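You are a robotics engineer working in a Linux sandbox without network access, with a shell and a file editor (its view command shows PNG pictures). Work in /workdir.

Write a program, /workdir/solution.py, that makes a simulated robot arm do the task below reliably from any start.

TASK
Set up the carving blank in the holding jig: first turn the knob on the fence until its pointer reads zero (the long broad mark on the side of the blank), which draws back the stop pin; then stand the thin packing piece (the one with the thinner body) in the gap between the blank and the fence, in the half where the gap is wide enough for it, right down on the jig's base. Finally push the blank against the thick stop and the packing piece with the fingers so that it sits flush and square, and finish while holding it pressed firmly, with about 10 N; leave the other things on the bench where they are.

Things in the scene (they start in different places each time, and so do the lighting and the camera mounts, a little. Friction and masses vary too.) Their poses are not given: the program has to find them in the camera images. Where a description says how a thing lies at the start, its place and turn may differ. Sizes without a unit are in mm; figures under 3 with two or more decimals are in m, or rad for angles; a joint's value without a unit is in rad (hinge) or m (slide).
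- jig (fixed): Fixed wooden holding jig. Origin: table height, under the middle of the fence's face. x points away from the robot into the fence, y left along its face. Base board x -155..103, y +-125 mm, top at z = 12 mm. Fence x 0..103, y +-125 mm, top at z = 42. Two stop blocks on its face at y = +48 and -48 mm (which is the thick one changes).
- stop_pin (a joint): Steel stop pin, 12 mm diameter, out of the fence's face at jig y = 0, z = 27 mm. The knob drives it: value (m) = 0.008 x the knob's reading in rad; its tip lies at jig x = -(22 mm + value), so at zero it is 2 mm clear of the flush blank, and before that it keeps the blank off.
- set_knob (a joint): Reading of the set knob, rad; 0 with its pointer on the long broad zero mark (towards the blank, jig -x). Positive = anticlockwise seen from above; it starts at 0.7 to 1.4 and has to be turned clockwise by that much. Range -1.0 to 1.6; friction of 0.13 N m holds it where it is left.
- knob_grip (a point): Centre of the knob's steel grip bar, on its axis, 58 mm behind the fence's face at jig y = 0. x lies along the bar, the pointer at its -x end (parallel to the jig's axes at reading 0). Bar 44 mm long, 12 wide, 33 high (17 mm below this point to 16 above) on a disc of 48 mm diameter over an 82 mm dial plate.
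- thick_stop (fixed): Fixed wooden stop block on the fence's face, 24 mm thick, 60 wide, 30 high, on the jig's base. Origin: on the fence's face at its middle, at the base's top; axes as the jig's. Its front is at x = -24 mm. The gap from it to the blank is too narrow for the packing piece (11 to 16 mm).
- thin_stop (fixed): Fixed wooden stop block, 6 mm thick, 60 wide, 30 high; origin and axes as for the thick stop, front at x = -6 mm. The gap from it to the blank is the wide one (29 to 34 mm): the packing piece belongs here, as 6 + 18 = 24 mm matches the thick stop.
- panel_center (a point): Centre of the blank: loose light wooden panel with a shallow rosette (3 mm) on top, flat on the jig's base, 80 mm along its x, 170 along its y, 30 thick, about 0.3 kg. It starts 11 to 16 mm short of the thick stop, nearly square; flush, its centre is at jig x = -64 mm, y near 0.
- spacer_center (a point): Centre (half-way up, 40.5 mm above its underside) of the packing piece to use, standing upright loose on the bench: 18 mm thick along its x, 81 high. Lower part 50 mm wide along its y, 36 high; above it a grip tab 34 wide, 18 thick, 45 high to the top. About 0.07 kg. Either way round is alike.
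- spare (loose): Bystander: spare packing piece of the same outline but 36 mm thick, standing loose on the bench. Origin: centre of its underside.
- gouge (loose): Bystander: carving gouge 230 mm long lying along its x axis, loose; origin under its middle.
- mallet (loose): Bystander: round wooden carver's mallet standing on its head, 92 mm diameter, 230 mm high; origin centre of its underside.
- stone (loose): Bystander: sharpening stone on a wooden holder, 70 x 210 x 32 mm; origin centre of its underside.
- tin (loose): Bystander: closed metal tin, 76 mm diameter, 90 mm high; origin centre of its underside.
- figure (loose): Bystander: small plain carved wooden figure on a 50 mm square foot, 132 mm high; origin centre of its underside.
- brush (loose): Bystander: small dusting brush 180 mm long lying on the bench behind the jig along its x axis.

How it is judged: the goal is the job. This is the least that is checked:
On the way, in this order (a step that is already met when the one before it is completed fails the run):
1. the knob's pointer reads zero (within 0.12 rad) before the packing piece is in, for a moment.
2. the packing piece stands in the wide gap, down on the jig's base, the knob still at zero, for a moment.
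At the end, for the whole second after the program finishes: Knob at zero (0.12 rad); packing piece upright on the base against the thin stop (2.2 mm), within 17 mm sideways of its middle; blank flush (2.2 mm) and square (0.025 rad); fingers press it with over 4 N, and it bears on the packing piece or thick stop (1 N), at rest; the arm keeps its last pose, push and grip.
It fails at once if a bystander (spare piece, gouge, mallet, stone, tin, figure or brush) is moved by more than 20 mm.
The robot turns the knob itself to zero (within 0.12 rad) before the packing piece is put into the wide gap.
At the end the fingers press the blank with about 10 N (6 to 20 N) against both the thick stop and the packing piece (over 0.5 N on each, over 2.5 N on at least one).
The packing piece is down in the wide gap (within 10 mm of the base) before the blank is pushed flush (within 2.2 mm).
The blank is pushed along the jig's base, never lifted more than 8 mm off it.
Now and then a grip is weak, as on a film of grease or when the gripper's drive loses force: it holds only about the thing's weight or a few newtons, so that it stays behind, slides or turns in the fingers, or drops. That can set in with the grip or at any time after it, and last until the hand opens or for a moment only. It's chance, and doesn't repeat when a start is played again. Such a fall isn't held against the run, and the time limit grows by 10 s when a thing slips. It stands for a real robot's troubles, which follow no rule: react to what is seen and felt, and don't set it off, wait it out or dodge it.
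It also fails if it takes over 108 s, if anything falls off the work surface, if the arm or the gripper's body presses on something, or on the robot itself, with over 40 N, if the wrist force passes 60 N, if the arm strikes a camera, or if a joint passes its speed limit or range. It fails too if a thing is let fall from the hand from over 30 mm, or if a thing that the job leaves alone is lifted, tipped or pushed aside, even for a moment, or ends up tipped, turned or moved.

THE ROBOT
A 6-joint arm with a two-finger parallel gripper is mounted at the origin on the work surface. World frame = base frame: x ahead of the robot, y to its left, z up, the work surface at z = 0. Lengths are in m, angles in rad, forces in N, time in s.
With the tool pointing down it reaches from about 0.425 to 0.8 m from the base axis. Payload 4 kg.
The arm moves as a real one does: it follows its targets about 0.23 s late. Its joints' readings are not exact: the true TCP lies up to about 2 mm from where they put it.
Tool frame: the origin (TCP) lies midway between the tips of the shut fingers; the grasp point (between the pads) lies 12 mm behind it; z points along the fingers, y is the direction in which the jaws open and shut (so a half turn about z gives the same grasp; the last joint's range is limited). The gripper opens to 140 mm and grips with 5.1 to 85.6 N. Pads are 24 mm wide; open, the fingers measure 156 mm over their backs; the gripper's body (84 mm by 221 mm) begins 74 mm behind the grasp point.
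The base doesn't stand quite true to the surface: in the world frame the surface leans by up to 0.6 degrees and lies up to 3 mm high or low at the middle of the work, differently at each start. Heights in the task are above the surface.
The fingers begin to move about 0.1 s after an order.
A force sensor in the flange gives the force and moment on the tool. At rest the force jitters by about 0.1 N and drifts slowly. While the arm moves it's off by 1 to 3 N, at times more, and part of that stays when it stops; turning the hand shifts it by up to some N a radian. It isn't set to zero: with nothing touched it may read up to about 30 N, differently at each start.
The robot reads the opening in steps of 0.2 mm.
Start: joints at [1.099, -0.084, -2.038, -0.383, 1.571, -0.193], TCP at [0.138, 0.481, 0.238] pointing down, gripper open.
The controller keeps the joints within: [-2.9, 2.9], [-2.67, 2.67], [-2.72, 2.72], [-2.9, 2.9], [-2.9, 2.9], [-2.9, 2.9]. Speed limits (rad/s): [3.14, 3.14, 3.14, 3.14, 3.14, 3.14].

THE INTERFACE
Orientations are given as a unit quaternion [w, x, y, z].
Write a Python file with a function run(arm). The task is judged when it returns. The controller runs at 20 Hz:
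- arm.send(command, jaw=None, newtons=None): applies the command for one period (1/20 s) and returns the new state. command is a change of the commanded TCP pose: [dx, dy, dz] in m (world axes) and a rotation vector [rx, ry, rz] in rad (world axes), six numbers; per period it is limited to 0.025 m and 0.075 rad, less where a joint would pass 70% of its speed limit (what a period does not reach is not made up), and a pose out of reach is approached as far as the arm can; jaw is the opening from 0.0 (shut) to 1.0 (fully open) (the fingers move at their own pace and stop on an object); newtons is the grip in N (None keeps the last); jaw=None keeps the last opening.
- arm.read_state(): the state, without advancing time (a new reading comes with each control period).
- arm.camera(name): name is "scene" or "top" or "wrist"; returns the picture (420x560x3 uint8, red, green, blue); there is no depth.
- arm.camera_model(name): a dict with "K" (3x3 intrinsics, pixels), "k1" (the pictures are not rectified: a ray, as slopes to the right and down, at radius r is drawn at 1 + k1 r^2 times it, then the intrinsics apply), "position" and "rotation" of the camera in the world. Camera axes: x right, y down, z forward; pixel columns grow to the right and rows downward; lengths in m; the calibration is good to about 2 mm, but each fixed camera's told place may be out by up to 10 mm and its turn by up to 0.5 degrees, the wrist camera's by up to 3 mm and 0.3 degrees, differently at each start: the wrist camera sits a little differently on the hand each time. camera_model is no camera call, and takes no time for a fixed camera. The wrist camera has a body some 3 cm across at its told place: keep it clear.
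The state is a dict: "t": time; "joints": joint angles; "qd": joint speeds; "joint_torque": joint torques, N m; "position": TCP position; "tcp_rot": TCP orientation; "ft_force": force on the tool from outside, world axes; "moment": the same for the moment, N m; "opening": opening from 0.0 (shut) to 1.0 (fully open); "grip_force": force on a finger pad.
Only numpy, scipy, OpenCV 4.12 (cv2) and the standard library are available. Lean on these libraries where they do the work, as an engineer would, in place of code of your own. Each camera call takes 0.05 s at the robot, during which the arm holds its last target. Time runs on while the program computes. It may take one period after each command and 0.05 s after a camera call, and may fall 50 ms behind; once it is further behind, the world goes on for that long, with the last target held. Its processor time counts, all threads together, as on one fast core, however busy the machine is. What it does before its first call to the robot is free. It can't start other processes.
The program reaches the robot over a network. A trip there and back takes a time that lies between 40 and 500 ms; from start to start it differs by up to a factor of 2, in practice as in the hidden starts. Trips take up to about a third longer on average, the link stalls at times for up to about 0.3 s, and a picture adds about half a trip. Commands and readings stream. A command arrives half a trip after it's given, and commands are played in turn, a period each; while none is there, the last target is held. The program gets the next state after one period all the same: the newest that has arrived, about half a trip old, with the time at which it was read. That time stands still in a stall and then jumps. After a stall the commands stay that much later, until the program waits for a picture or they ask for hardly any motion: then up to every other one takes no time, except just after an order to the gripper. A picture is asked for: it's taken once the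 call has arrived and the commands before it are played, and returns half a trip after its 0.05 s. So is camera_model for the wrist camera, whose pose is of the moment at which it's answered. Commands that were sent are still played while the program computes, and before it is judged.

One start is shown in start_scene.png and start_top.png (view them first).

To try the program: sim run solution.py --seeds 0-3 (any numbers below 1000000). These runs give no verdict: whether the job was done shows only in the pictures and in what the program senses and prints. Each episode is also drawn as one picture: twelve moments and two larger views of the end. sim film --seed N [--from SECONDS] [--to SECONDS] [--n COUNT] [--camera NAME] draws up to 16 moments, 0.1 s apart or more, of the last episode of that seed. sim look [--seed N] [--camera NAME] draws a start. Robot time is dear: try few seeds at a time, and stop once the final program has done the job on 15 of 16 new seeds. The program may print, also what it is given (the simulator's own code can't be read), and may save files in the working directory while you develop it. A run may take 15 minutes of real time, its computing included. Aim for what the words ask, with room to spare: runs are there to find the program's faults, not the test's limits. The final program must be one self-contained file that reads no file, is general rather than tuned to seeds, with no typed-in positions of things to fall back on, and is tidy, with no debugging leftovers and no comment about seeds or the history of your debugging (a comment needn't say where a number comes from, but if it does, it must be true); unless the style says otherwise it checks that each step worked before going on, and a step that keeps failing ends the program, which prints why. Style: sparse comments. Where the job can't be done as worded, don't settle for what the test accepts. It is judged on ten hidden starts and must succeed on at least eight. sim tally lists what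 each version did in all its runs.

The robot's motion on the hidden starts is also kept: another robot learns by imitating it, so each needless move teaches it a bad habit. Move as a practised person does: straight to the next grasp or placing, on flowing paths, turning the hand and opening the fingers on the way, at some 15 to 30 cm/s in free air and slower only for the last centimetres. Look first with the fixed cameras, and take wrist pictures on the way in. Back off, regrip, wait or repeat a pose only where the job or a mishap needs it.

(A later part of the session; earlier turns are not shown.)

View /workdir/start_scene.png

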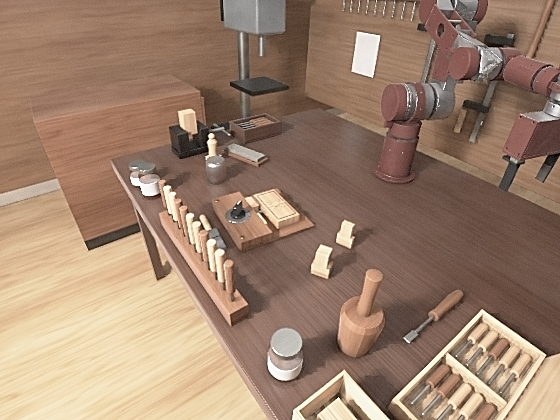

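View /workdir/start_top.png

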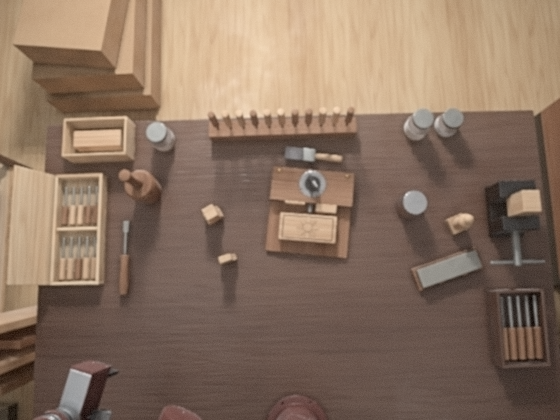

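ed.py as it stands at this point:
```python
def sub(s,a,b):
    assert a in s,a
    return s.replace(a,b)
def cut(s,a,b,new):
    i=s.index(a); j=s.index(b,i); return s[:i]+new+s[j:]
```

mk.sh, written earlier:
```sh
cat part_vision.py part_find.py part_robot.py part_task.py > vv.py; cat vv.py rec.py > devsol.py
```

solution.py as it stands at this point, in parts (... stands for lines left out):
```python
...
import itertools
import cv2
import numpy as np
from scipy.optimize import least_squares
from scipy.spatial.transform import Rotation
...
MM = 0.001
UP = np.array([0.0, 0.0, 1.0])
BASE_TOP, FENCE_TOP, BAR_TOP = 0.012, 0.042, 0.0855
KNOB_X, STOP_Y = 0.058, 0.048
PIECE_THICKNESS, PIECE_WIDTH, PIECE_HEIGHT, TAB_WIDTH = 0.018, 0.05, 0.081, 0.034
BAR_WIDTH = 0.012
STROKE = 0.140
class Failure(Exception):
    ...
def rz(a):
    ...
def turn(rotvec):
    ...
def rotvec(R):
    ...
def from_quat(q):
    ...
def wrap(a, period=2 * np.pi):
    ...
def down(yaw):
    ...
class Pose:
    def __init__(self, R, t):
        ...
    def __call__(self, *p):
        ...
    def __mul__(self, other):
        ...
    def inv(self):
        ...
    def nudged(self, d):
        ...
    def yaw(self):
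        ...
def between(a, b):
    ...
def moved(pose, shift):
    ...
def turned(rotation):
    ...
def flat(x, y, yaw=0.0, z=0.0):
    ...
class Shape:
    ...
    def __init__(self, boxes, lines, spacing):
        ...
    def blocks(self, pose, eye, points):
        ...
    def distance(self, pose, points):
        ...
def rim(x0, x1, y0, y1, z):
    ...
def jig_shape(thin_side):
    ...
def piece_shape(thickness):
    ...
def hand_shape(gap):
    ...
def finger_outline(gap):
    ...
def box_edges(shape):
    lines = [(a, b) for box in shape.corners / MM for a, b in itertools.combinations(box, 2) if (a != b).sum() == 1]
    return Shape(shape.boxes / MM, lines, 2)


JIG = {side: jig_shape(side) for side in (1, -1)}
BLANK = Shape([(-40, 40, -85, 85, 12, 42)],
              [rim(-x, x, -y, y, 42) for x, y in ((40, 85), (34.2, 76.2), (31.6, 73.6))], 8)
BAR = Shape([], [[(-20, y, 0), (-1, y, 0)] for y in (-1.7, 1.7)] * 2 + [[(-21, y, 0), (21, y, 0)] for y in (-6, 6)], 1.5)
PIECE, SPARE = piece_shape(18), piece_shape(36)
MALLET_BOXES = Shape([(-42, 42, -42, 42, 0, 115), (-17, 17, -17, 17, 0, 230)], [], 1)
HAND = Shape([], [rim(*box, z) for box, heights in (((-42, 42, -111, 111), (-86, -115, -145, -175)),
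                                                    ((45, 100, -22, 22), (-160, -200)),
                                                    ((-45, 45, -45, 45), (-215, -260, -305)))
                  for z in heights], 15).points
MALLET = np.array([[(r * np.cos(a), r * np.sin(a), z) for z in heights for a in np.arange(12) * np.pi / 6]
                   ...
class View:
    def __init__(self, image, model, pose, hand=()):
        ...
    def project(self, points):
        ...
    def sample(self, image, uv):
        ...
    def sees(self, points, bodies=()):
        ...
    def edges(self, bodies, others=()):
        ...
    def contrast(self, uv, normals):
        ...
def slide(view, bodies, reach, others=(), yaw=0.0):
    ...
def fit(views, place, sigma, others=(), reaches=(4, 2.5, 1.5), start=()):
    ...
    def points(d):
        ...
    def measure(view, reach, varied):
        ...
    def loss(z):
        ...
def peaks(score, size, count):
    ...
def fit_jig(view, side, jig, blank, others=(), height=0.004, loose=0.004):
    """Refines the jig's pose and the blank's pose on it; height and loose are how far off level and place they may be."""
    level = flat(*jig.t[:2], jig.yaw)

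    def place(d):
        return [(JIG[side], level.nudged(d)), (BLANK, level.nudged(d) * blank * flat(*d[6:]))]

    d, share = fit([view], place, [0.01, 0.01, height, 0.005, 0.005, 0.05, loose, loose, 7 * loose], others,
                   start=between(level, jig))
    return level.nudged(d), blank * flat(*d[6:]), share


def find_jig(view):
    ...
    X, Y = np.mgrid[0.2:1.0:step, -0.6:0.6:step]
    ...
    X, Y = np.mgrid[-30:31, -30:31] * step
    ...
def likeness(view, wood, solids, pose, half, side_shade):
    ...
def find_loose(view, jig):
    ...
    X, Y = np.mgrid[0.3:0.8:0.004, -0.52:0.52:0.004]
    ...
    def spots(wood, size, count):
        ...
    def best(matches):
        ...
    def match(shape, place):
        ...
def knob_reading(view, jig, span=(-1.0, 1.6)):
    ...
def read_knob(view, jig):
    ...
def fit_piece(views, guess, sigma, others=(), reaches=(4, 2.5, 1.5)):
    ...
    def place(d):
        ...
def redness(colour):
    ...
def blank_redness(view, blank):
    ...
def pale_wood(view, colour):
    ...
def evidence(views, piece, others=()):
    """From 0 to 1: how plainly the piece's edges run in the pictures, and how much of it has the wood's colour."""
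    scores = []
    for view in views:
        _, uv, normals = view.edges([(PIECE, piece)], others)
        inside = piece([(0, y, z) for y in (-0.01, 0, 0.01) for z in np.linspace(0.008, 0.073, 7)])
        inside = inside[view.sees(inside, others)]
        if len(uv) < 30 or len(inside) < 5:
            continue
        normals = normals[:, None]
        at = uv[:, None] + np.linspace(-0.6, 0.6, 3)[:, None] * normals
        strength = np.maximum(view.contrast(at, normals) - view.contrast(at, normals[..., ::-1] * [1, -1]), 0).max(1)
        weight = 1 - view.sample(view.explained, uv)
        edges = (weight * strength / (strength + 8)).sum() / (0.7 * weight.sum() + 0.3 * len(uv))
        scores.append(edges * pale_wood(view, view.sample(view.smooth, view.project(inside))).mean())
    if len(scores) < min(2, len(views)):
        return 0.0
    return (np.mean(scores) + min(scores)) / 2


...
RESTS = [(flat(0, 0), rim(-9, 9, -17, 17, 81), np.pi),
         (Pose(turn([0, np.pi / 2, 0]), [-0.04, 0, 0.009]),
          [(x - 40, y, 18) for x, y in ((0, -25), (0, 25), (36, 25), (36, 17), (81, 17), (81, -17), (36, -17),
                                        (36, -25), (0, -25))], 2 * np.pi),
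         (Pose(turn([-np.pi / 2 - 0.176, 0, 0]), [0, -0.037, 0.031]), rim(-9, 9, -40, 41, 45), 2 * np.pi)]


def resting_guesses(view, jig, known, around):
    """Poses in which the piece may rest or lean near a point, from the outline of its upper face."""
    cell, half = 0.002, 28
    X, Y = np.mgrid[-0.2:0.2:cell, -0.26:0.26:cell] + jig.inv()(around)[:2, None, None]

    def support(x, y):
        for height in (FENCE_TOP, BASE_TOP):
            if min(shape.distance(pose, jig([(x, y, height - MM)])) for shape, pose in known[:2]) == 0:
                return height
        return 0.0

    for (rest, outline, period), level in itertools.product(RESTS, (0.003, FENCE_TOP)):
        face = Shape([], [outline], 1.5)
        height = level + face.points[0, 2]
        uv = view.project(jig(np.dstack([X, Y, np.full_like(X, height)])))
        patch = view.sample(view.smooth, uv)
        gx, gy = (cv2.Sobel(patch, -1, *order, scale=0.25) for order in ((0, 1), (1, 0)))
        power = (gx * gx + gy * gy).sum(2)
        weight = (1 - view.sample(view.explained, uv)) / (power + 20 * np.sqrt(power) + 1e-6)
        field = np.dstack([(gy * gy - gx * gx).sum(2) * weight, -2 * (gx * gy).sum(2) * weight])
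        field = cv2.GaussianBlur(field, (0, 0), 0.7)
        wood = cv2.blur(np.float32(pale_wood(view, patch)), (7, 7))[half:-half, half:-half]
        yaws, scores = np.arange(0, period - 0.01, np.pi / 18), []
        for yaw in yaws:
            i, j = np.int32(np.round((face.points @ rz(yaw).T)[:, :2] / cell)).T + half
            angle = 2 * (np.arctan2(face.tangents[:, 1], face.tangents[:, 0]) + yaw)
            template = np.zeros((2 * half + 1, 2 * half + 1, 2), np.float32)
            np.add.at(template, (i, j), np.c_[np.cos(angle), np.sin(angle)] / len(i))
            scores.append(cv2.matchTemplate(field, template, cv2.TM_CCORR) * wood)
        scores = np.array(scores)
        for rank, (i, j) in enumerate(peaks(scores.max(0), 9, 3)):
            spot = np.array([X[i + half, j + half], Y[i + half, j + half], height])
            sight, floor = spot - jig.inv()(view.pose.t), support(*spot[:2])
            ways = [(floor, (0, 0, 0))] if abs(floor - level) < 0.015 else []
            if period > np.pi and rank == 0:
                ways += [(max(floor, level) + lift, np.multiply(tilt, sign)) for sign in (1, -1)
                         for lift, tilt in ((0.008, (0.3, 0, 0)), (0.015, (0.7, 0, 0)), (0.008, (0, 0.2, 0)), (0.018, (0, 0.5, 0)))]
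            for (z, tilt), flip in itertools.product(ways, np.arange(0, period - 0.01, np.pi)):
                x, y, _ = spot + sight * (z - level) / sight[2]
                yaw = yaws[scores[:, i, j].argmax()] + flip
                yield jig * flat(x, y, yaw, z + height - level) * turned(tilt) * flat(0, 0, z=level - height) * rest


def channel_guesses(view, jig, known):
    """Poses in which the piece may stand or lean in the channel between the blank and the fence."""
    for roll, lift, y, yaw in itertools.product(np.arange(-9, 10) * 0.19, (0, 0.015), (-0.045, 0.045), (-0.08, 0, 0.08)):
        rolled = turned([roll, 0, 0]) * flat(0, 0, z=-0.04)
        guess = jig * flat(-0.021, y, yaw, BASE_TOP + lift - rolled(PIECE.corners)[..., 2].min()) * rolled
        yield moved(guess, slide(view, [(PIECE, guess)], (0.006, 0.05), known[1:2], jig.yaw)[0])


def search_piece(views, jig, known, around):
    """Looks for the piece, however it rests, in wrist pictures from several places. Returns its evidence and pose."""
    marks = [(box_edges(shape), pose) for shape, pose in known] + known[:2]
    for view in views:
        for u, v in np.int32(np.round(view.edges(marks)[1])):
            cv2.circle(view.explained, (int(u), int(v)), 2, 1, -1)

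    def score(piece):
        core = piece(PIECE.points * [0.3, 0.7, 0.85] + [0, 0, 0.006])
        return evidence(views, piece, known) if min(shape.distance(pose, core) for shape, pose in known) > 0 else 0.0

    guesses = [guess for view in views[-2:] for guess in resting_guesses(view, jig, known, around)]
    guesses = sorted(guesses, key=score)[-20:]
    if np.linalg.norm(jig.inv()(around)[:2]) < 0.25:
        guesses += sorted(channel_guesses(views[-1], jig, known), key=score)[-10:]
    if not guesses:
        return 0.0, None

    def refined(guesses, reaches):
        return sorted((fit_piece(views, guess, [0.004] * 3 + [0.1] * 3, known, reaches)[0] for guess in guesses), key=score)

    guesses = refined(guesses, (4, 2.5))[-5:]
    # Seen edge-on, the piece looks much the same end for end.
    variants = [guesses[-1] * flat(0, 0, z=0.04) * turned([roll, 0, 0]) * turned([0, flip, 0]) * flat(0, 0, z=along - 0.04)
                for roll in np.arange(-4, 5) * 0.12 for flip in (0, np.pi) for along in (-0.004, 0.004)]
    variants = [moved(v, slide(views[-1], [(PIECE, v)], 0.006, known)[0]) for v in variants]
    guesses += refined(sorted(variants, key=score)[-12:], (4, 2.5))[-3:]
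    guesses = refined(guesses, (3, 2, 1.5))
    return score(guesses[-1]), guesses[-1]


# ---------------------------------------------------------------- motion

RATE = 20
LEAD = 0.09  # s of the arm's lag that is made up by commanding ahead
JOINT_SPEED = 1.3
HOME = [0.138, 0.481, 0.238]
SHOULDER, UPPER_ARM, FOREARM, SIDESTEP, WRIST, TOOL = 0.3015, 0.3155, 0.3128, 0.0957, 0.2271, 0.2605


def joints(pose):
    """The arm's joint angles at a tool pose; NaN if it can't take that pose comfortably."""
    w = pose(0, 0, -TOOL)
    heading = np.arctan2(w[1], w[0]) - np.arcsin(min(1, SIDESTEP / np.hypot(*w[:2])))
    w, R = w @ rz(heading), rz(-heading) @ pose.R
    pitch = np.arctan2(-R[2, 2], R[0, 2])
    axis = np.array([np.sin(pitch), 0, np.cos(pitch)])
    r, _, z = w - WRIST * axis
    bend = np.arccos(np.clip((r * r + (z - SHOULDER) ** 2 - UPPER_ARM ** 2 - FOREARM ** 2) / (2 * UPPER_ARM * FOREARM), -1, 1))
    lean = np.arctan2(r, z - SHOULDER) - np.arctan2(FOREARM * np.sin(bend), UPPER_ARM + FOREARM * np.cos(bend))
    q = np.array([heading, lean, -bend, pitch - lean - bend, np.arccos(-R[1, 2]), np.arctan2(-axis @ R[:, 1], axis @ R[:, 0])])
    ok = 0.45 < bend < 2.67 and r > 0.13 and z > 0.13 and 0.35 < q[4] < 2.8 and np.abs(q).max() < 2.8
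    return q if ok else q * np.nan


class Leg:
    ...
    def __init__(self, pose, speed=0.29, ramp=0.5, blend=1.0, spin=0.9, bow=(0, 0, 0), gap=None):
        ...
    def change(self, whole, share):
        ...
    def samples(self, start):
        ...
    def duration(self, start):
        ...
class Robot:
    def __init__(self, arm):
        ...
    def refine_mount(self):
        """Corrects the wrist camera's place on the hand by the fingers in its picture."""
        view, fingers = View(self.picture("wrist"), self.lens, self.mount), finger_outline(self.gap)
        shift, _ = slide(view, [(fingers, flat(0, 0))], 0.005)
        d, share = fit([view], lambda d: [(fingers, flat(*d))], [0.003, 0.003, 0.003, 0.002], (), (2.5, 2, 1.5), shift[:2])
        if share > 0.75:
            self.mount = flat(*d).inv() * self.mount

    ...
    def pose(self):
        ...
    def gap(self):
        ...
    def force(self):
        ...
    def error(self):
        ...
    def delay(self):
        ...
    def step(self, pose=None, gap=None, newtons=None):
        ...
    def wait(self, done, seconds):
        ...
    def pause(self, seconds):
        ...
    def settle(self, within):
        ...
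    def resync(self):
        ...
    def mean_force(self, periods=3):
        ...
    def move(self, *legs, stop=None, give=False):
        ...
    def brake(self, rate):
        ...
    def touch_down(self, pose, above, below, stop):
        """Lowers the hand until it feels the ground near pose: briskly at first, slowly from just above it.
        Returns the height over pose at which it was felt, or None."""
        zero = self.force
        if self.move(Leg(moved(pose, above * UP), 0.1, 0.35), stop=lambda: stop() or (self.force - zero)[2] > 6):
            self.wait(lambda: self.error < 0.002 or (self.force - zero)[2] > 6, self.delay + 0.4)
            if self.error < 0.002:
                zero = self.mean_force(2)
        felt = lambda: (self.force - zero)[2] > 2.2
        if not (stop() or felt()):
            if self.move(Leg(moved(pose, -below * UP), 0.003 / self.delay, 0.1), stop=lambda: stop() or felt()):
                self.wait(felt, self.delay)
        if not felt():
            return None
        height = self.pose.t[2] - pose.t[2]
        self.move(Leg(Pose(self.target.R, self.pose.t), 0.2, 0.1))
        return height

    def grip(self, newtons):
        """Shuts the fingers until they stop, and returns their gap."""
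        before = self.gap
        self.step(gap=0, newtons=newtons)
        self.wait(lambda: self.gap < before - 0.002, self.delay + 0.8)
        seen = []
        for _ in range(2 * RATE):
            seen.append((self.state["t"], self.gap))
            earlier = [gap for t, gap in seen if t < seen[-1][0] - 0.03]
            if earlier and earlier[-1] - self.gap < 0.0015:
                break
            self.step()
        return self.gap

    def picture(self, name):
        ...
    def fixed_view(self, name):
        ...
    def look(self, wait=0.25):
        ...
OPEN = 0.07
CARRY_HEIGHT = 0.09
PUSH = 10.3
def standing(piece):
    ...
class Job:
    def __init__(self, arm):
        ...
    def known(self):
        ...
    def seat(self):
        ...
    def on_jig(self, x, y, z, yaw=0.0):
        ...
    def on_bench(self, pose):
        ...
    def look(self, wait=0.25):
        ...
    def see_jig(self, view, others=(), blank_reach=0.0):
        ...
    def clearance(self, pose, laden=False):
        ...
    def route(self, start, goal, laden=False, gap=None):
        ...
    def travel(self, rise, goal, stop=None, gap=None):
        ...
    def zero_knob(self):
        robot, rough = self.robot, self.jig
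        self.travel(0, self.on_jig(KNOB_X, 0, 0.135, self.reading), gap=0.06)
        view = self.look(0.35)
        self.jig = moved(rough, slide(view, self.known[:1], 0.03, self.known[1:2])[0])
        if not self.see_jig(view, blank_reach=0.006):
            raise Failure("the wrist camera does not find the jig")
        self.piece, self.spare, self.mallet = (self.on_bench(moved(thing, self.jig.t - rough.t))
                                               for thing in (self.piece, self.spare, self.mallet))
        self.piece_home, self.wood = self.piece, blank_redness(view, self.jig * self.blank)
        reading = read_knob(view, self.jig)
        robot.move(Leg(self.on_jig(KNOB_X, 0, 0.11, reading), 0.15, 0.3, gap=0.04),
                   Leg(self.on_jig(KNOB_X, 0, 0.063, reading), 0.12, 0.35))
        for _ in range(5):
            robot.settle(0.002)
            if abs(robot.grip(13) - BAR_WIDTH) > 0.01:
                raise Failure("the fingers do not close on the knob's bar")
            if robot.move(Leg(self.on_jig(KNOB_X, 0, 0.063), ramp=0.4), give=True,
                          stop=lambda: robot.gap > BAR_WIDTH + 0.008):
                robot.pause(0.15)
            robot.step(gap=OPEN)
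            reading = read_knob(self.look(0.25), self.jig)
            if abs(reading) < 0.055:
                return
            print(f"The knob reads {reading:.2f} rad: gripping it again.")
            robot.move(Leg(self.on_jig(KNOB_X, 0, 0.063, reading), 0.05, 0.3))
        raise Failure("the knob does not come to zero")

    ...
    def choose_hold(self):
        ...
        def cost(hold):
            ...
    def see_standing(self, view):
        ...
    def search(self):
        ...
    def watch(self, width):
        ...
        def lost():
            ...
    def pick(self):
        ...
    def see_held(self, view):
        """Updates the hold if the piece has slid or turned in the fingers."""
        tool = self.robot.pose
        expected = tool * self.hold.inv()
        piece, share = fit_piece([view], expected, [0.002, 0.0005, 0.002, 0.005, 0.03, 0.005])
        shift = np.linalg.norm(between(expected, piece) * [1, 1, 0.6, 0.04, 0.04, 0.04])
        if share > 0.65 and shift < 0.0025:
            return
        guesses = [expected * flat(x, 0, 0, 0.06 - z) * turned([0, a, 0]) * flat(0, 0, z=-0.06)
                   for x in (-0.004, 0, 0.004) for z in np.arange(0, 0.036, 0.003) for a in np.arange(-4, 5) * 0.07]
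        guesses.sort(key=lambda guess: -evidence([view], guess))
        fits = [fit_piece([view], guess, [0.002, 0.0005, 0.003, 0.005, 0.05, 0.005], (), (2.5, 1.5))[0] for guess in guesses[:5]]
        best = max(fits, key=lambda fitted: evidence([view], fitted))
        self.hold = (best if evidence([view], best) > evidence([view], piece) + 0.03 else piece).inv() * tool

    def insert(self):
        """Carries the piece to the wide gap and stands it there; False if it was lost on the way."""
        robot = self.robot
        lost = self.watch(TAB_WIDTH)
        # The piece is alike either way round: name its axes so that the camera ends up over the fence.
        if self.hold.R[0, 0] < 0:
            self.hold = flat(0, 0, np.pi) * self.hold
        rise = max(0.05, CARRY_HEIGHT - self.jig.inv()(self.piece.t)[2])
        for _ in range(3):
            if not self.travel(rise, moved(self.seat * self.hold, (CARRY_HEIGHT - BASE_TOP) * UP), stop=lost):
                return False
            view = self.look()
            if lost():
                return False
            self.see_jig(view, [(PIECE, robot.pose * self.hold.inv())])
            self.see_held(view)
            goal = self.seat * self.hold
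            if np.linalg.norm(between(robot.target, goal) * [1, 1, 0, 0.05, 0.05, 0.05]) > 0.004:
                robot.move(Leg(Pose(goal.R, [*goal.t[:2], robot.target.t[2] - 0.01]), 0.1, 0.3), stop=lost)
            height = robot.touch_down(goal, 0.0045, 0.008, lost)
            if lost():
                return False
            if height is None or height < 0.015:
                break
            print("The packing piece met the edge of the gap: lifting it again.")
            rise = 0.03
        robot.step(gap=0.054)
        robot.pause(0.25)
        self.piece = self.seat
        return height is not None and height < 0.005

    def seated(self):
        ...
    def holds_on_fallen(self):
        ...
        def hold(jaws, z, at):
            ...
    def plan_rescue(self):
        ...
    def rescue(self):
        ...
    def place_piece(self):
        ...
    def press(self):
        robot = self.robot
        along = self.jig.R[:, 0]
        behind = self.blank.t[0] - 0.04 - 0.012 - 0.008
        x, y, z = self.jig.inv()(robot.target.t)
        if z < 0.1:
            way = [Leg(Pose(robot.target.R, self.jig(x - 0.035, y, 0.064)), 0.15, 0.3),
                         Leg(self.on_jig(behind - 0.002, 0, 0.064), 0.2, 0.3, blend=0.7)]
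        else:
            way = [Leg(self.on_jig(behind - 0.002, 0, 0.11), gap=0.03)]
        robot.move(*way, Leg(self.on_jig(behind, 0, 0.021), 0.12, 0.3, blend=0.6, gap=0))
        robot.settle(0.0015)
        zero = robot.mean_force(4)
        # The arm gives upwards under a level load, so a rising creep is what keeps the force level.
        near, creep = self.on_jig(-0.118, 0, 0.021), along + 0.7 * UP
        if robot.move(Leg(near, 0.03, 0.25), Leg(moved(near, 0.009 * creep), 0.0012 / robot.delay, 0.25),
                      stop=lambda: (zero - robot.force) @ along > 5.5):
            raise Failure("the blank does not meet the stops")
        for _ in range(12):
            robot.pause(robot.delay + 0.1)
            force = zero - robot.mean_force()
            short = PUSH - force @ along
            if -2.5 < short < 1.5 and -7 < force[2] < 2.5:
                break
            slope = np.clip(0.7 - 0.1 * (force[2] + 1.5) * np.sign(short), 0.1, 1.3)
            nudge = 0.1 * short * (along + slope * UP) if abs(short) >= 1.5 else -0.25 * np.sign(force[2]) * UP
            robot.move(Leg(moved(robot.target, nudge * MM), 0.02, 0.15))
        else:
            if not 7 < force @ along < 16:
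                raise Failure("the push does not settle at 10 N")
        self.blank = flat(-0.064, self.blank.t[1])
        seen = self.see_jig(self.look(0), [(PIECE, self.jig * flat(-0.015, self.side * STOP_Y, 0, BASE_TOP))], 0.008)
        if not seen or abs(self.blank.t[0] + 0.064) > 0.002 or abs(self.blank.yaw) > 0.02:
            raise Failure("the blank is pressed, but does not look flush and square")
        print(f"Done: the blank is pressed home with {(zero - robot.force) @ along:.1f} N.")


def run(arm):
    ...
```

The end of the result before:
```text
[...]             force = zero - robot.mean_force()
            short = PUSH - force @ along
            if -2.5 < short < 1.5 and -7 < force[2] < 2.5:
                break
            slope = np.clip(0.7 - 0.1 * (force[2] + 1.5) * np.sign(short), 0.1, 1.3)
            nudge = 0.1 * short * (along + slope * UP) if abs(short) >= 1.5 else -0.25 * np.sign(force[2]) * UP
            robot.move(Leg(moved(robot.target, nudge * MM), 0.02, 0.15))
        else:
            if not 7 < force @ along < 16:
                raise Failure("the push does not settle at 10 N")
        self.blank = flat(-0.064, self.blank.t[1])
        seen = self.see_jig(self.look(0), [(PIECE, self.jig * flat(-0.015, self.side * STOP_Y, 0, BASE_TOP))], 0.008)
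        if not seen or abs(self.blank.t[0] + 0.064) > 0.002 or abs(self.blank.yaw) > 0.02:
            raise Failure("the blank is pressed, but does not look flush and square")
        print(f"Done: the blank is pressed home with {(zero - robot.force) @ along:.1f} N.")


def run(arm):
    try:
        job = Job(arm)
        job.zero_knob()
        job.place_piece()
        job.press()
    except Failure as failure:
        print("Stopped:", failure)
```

```bash
cd /workdir; python3 - <<'E'
from ed import *
s=open('part_task.py').read()
s=cut(s,"            if abs(robot.grip(13)","                robot.pause(0.15)",'''            robot.grip(13)
            if not pried() and robot.move(Leg(self.on_jig(KNOB_X, 0, 0.063), ramp=0.4), stop=pried, give=True):
''')
s=sub(s,"        for _ in range(5):\n            robot.settle","\n        def pried():\n            return robot.gap > BAR_WIDTH + 0.008\n\n        for _ in range(5):\n            robot.settle")
s=sub(s,"fits = [fit_piece([view], guess, [0.002, 0.0005, 0.003, 0.005, 0.05, 0.005], (), (2.5, 1.5))[0] for","fits = [fit_piece([view], guess, [0.002, 0.0005, 0.003, 0.005, 0.05, 0.005], (), (2.5, 1.5))[0]\n                for")
s=sub(s,"                         Leg(self.on_jig(behind - 0.002","                   Leg(self.on_jig(behind - 0.002")
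s=sub(s,"name its axes so that the camera ends up over the fence","name its axes so that the camera ends up on the fence's side")
open('part_task.py','w').write(s)
s=open('part_robot.py').read()
s=sub(s,'''t < seen[-1][0] - 0.03]
            if earlier and earlier[-1] - self.gap < 0.0015:''','''t < seen[-1][0] - 0.12]
            if self.state["grip_force"] > 0.9 * newtons or earlier and earlier[-1] - self.gap < 0.0005:''')
s=cut(s,"    bend = np.arccos","    ok = 0.45",'''    span = r * r + (z - SHOULDER) ** 2
    bend = np.arccos(np.clip((span - UPPER_ARM ** 2 - FOREARM ** 2) / (2 * UPPER_ARM * FOREARM), -1, 1))
    lean = np.arctan2(r, z - SHOULDER) - np.arctan2(FOREARM * np.sin(bend), UPPER_ARM + FOREARM * np.cos(bend))
    roll = np.arctan2(-axis @ R[:, 1], axis @ R[:, 0])
    q = np.array([heading, lean, -bend, pitch - lean - bend, np.arccos(-R[1, 2]), roll])
''')
s=sub(s,"[0.003, 0.003, 0.003, 0.002], (), (2.5, 2, 1.5), shift[:2])","[0.003, 0.003, 0.003, 0.002],\n                       reaches=(2.5, 2, 1.5), start=shift[:2])")
s=sub(s,"        felt = lambda: (self.force - zero)[2] > 2.2\n","\n        def felt():\n            return (self.force - zero)[2] > 2.2\n\n")
s=sub(s,"HOME = [0.138, 0.481, 0.238]","HOME = [0.138, 0.481, 0.238]  # the commanded TCP at the start")
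open('part_robot.py','w').write(s)
s=open('part_find.py').read()
s=sub(s,'"""Refines the jig\'s pose and the blank\'s pose on it; height and loose are how far off level and place they may be."""','"""Refines the jig\'s pose and the blank\'s on it; height and loose are the spreads allowed to them."""')
s=sub(s,"                         for lift, tilt in ((0.008, (0.3, 0, 0)), (0.015, (0.7, 0, 0)), (0.008, (0, 0.2, 0)), (0.018, (0, 0.5, 0)))]","                         for lift, tilt in LEANS]")
s=sub(s,"\n\ndef resting_guesses","LEANS = [(0.008, (0.3, 0, 0)), (0.015, (0.7, 0, 0)), (0.008, (0, 0.2, 0)), (0.018, (0, 0.5, 0))]\n\n\ndef resting_guesses")
s=sub(s,"    for roll, lift, y, yaw in itertools.product(np.arange(-9, 10) * 0.19, (0,","    rolls = np.arange(-9, 10) * 0.19\n    for roll, lift, y, yaw in itertools.product(rolls, (0,")
s=sub(s,"        return sorted((fit_piece(views, guess, [0.004] * 3 + [0.1] * 3, known, reaches)[0] for guess in guesses), key=score)","        fits = [fit_piece(views, guess, [0.004] * 3 + [0.1] * 3, known, reaches)[0] for guess in guesses]\n        return sorted(fits, key=score)")
s=sub(s,"    variants = [guesses[-1] * flat(0, 0, z=0.04) * turned","    middle = guesses[-1] * flat(0, 0, z=0.04)\n    variants = [middle * turned")
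s=sub(s,"        strength = np.maximum(view.contrast(at, normals) - view.contrast(at, normals[..., ::-1] * [1, -1]), 0).max(1)","        across, along = view.contrast(at, normals), view.contrast(at, normals[..., ::-1] * [1, -1])\n        strength = np.maximum(across - along, 0).max(1)")
open('part_find.py','w').write(s)
s=open('part_vision.py').read()
s=sub(s,"(-1.7, 1.7)] * 2 + [[","(-1.7, 1.7)] * 2\n            + [[")
open('part_vision.py','w').write(s)
E
sh mk.sh; grep -v '^ *note(' vv.py > solution.py; awk 'length>120{print FILENAME": "FNR": "$0}' solution.py; python3 -c "import solution"; sed -n '1,/- motion$/p' solution.py | sed -n '1,175p'
```

```bash
cd /workdir; sleep 3; sim run solution.py --seeds 100-103
```

```text
"""Sets up the carving blank in the holding jig: knob to zero, packing piece in, blank pressed home."""
import itertools

import cv2
import numpy as np
from scipy.optimize import least_squares
from scipy.spatial.transform import Rotation

cv2.setNumThreads(1)

MM = 0.001
UP = np.array([0.0, 0.0, 1.0])
BASE_TOP, FENCE_TOP, BAR_TOP = 0.012, 0.042, 0.0855
KNOB_X, STOP_Y = 0.058, 0.048
PIECE_THICKNESS, PIECE_WIDTH, PIECE_HEIGHT, TAB_WIDTH = 0.018, 0.05, 0.081, 0.034
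BAR_WIDTH = 0.012
STROKE = 0.140


class Failure(Exception):
    pass


# ---------------------------------------------------------------- geometry

def rz(a):
    c, s = np.cos(a), np.sin(a)
    return np.array([[c, -s, 0], [s, c, 0], [0, 0, 1.0]])


def turn(rotvec):
    return cv2.Rodrigues(np.asarray(rotvec, float))[0]


def rotvec(R):
    return Rotation.from_matrix(R).as_rotvec()


def from_quat(q):
    return Rotation.from_quat(q, scalar_first=True).as_matrix()


def wrap(a, period=2 * np.pi):
    return (a + period / 2) % period - period / 2


def down(yaw):
    return rz(yaw) @ np.diag([1.0, -1.0, -1.0])


class Pose:
    def __init__(self, R, t):
        self.R, self.t = R, np.asarray(t, float)

    def __call__(self, *p):
        return np.asarray(p[0] if len(p) == 1 else p, float) @ self.R.T + self.t

    def __mul__(self, other):
        return Pose(self.R @ other.R, self(other.t))

    def inv(self):
        return Pose(self.R.T, -self.R.T @ self.t)

    def nudged(self, d):
        return Pose(turn(d[3:6]) @ self.R, self.t + d[:3])

    @property
    def yaw(self):
        return np.arctan2(self.R[1, 0], self.R[0, 0])


def between(a, b):
    return np.concatenate([b.t - a.t, rotvec(b.R @ a.R.T)])


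def moved(pose, shift):
    return Pose(pose.R, pose.t + shift)


def turned(rotation):
    return Pose(turn(rotation), [0, 0, 0])


def flat(x, y, yaw=0.0, z=0.0):
    return Pose(rz(yaw), [x, y, z])


class Shape:
    """Boxes (x0, x1, y0, y1, z0, z1) and edges to look for, in mm."""

    def __init__(self, boxes, lines, spacing):
        self.boxes = np.array(boxes, float).reshape(-1, 3, 2) * MM
        self.corners = np.array([list(itertools.product(*b)) for b in self.boxes])
        points, tangents = [], []
        for line in lines:
            for a, b in itertools.pairwise(np.array(line, float)):
                length = np.linalg.norm(b - a)
                n = max(1, round(length / spacing))
                points += [a + (b - a) * (i + 0.5) / n for i in range(n)]
                tangents += [(b - a) / length] * n
        self.points, self.tangents = np.array(points) * MM, np.array(tangents)

    def blocks(self, pose, eye, points):
        inv = pose.inv()
        start = inv(eye)
        ray = (inv(points) - start).T[:, None] + 1e-12
        a = (self.boxes[..., 0] + 0.2 * MM - start).T[..., None] / ray
        b = (self.boxes[..., 1] - 0.2 * MM - start).T[..., None] / ray
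        enter, leave = np.minimum(a, b).max(0), np.maximum(a, b).min(0)
        return ((enter < leave) & (enter < 1) & (leave > 0)).any(0)

    def distance(self, pose, points):
        local = pose.inv()(points)[:, None]
        return np.linalg.norm(local - np.clip(local, self.boxes[..., 0], self.boxes[..., 1]), axis=2).min()


def rim(x0, x1, y0, y1, z):
    return [(x0, y0, z), (x1, y0, z), (x1, y1, z), (x0, y1, z), (x0, y0, z)]


def jig_shape(thin_side):
    stops = [(-t, 0, s * 48 - 30, s * 48 + 30, 12, 42) for s, t in ((thin_side, 6), (-thin_side, 24))]
    boxes = [(-155, 103, -125, 125, 0, 12), (0, 103, -125, 125, 0, 42), (36, 80, -7, 7, 42, 85),
             (38, 78, -20, 20, 42, 52), (-22, 0, -6, 6, 21, 33)]
    lines = [rim(0, 103, -125, 125, 42),
             [(0, -125, 12), (-155, -125, 12), (-155, 125, 12), (0, 125, 12)],
             [(58 + 41 * np.cos(a), 41 * np.sin(a), 44) for a in np.linspace(0, 2 * np.pi, 49)]]
    lines += [[(0, s[2], 42), (s[0], s[2], 42), (s[0], s[3], 42), (0, s[3], 42)] for s in stops]
    return Shape(boxes + stops, lines, 6)


def piece_shape(thickness):
    h = thickness / 2
    outline = [(-25, 0), (25, 0), (25, 36), (17, 36), (17, 81), (-17, 81), (-17, 36), (-25, 36), (-25, 0)]
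    lines = [[(x, y, z) for y, z in outline] for x in (-h, h)]
    lines += [[(-h, y, z), (h, y, z)] for y, z in outline[:-1]]
    return Shape([(-h, h, -25, 25, 0, 36), (-h, h, -17, 17, 30, 81)], lines, 3.5)


def hand_shape(gap):
    g = gap / MM / 2
    boxes = [(-14, 14, g - 1.5, g + 11, -30, 2), (-14, 14, g - 1.5, g + 17, -90, -30),
             (-24, 24, g - 1.5, g + 55, -125, -85)]
    boxes += [(x0, x1, -y1, -y0, z0, z1) for x0, x1, y0, y1, z0, z1 in boxes]
    return Shape(boxes + [(-45, 45, -115, 115, -170, -125)], [], 1)


def finger_outline(gap):
    g = gap / MM / 2
    return Shape([], [line for s in (1, -1) for line in (
        [(12, s * (g + 11.3), -67), (12, s * (g + 7.2), 0), (12, s * (g + 3), 0)],
        [(11, s * g, -1), (-11, s * g, -1), (-11, s * g, -51)])], 2)


def box_edges(shape):
    lines = [(a, b) for box in shape.corners / MM for a, b in itertools.combinations(box, 2) if (a != b).sum() == 1]
    return Shape(shape.boxes / MM, lines, 2)


JIG = {side: jig_shape(side) for side in (1, -1)}
BLANK = Shape([(-40, 40, -85, 85, 12, 42)],
              [rim(-x, x, -y, y, 42) for x, y in ((40, 85), (34.2, 76.2), (31.6, 73.6))], 8)
BAR = Shape([], [[(-20, y, 0), (-1, y, 0)] for y in (-1.7, 1.7)] * 2
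            + [[(-21, y, 0), (21, y, 0)] for y in (-6, 6)], 1.5)
PIECE, SPARE = piece_shape(18), piece_shape(36)
MALLET_BOXES = Shape([(-42, 42, -42, 42, 0, 115), (-17, 17, -17, 17, 0, 230)], [], 1)
HAND = Shape([], [rim(*box, z) for box, heights in (((-42, 42, -111, 111), (-86, -115, -145, -175)),
                                                    ((45, 100, -22, 22), (-160, -200)),
                                                    ((-45, 45, -45, 45), (-215, -260, -305)))
                  for z in heights], 15).points
MALLET = np.array([[(r * np.cos(a), r * np.sin(a), z) for z in heights for a in np.arange(12) * np.pi / 6]
                   for r, heights in ((46, (0, 110)), (18, (110, 230)))]) * MM


# ---------------------------------------------------------------- vision
```

```text
seed 100: ran (25.42 s, 0.26 s of it while the program computed)
  peaks (forces smoothed over 0.04 s; joint_speed as a share of its limit): {'wrist_N': 13.57, 'joint_speed': 0.28}
  printed:
    Done: the blank is pressed home with 9.1 N.
seed 101: ran (30.7 s, 0.24 s of it while the program computed)
  peaks (forces smoothed over 0.04 s; joint_speed as a share of its limit): {'wrist_N': 14.57, 'joint_speed': 0.28}
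  printed:
    Done: the blank is pressed home with 9.6 N.
seed 102: ran (27.09 s, 0.26 s of it while the program computed)
  peaks (forces smoothed over 0.04 s; joint_speed as a share of its limit): {'wrist_N': 18.89, 'joint_speed': 0.29}
  printed:
    Done: the blank is pressed home with 10.5 N.
seed 103: ran (24.06 s, 0.25 s of it while the program computed)
  peaks (forces smoothed over 0.04 s; joint_speed as a share of its limit): {'wrist_N': 26.41, 'joint_speed': 0.29}
  printed:
    Done: the blank is pressed home with 9.0 N.
seed 100 drawn, picture: /workdir/pics/film_30_100.png
seed 101 drawn, picture: /workdir/pics/film_30_101.png
seed 102 drawn, picture: /workdir/pics/film_30_102.png
seed 103 drawn, picture: /workdir/pics/film_30_103.png
4 run
```

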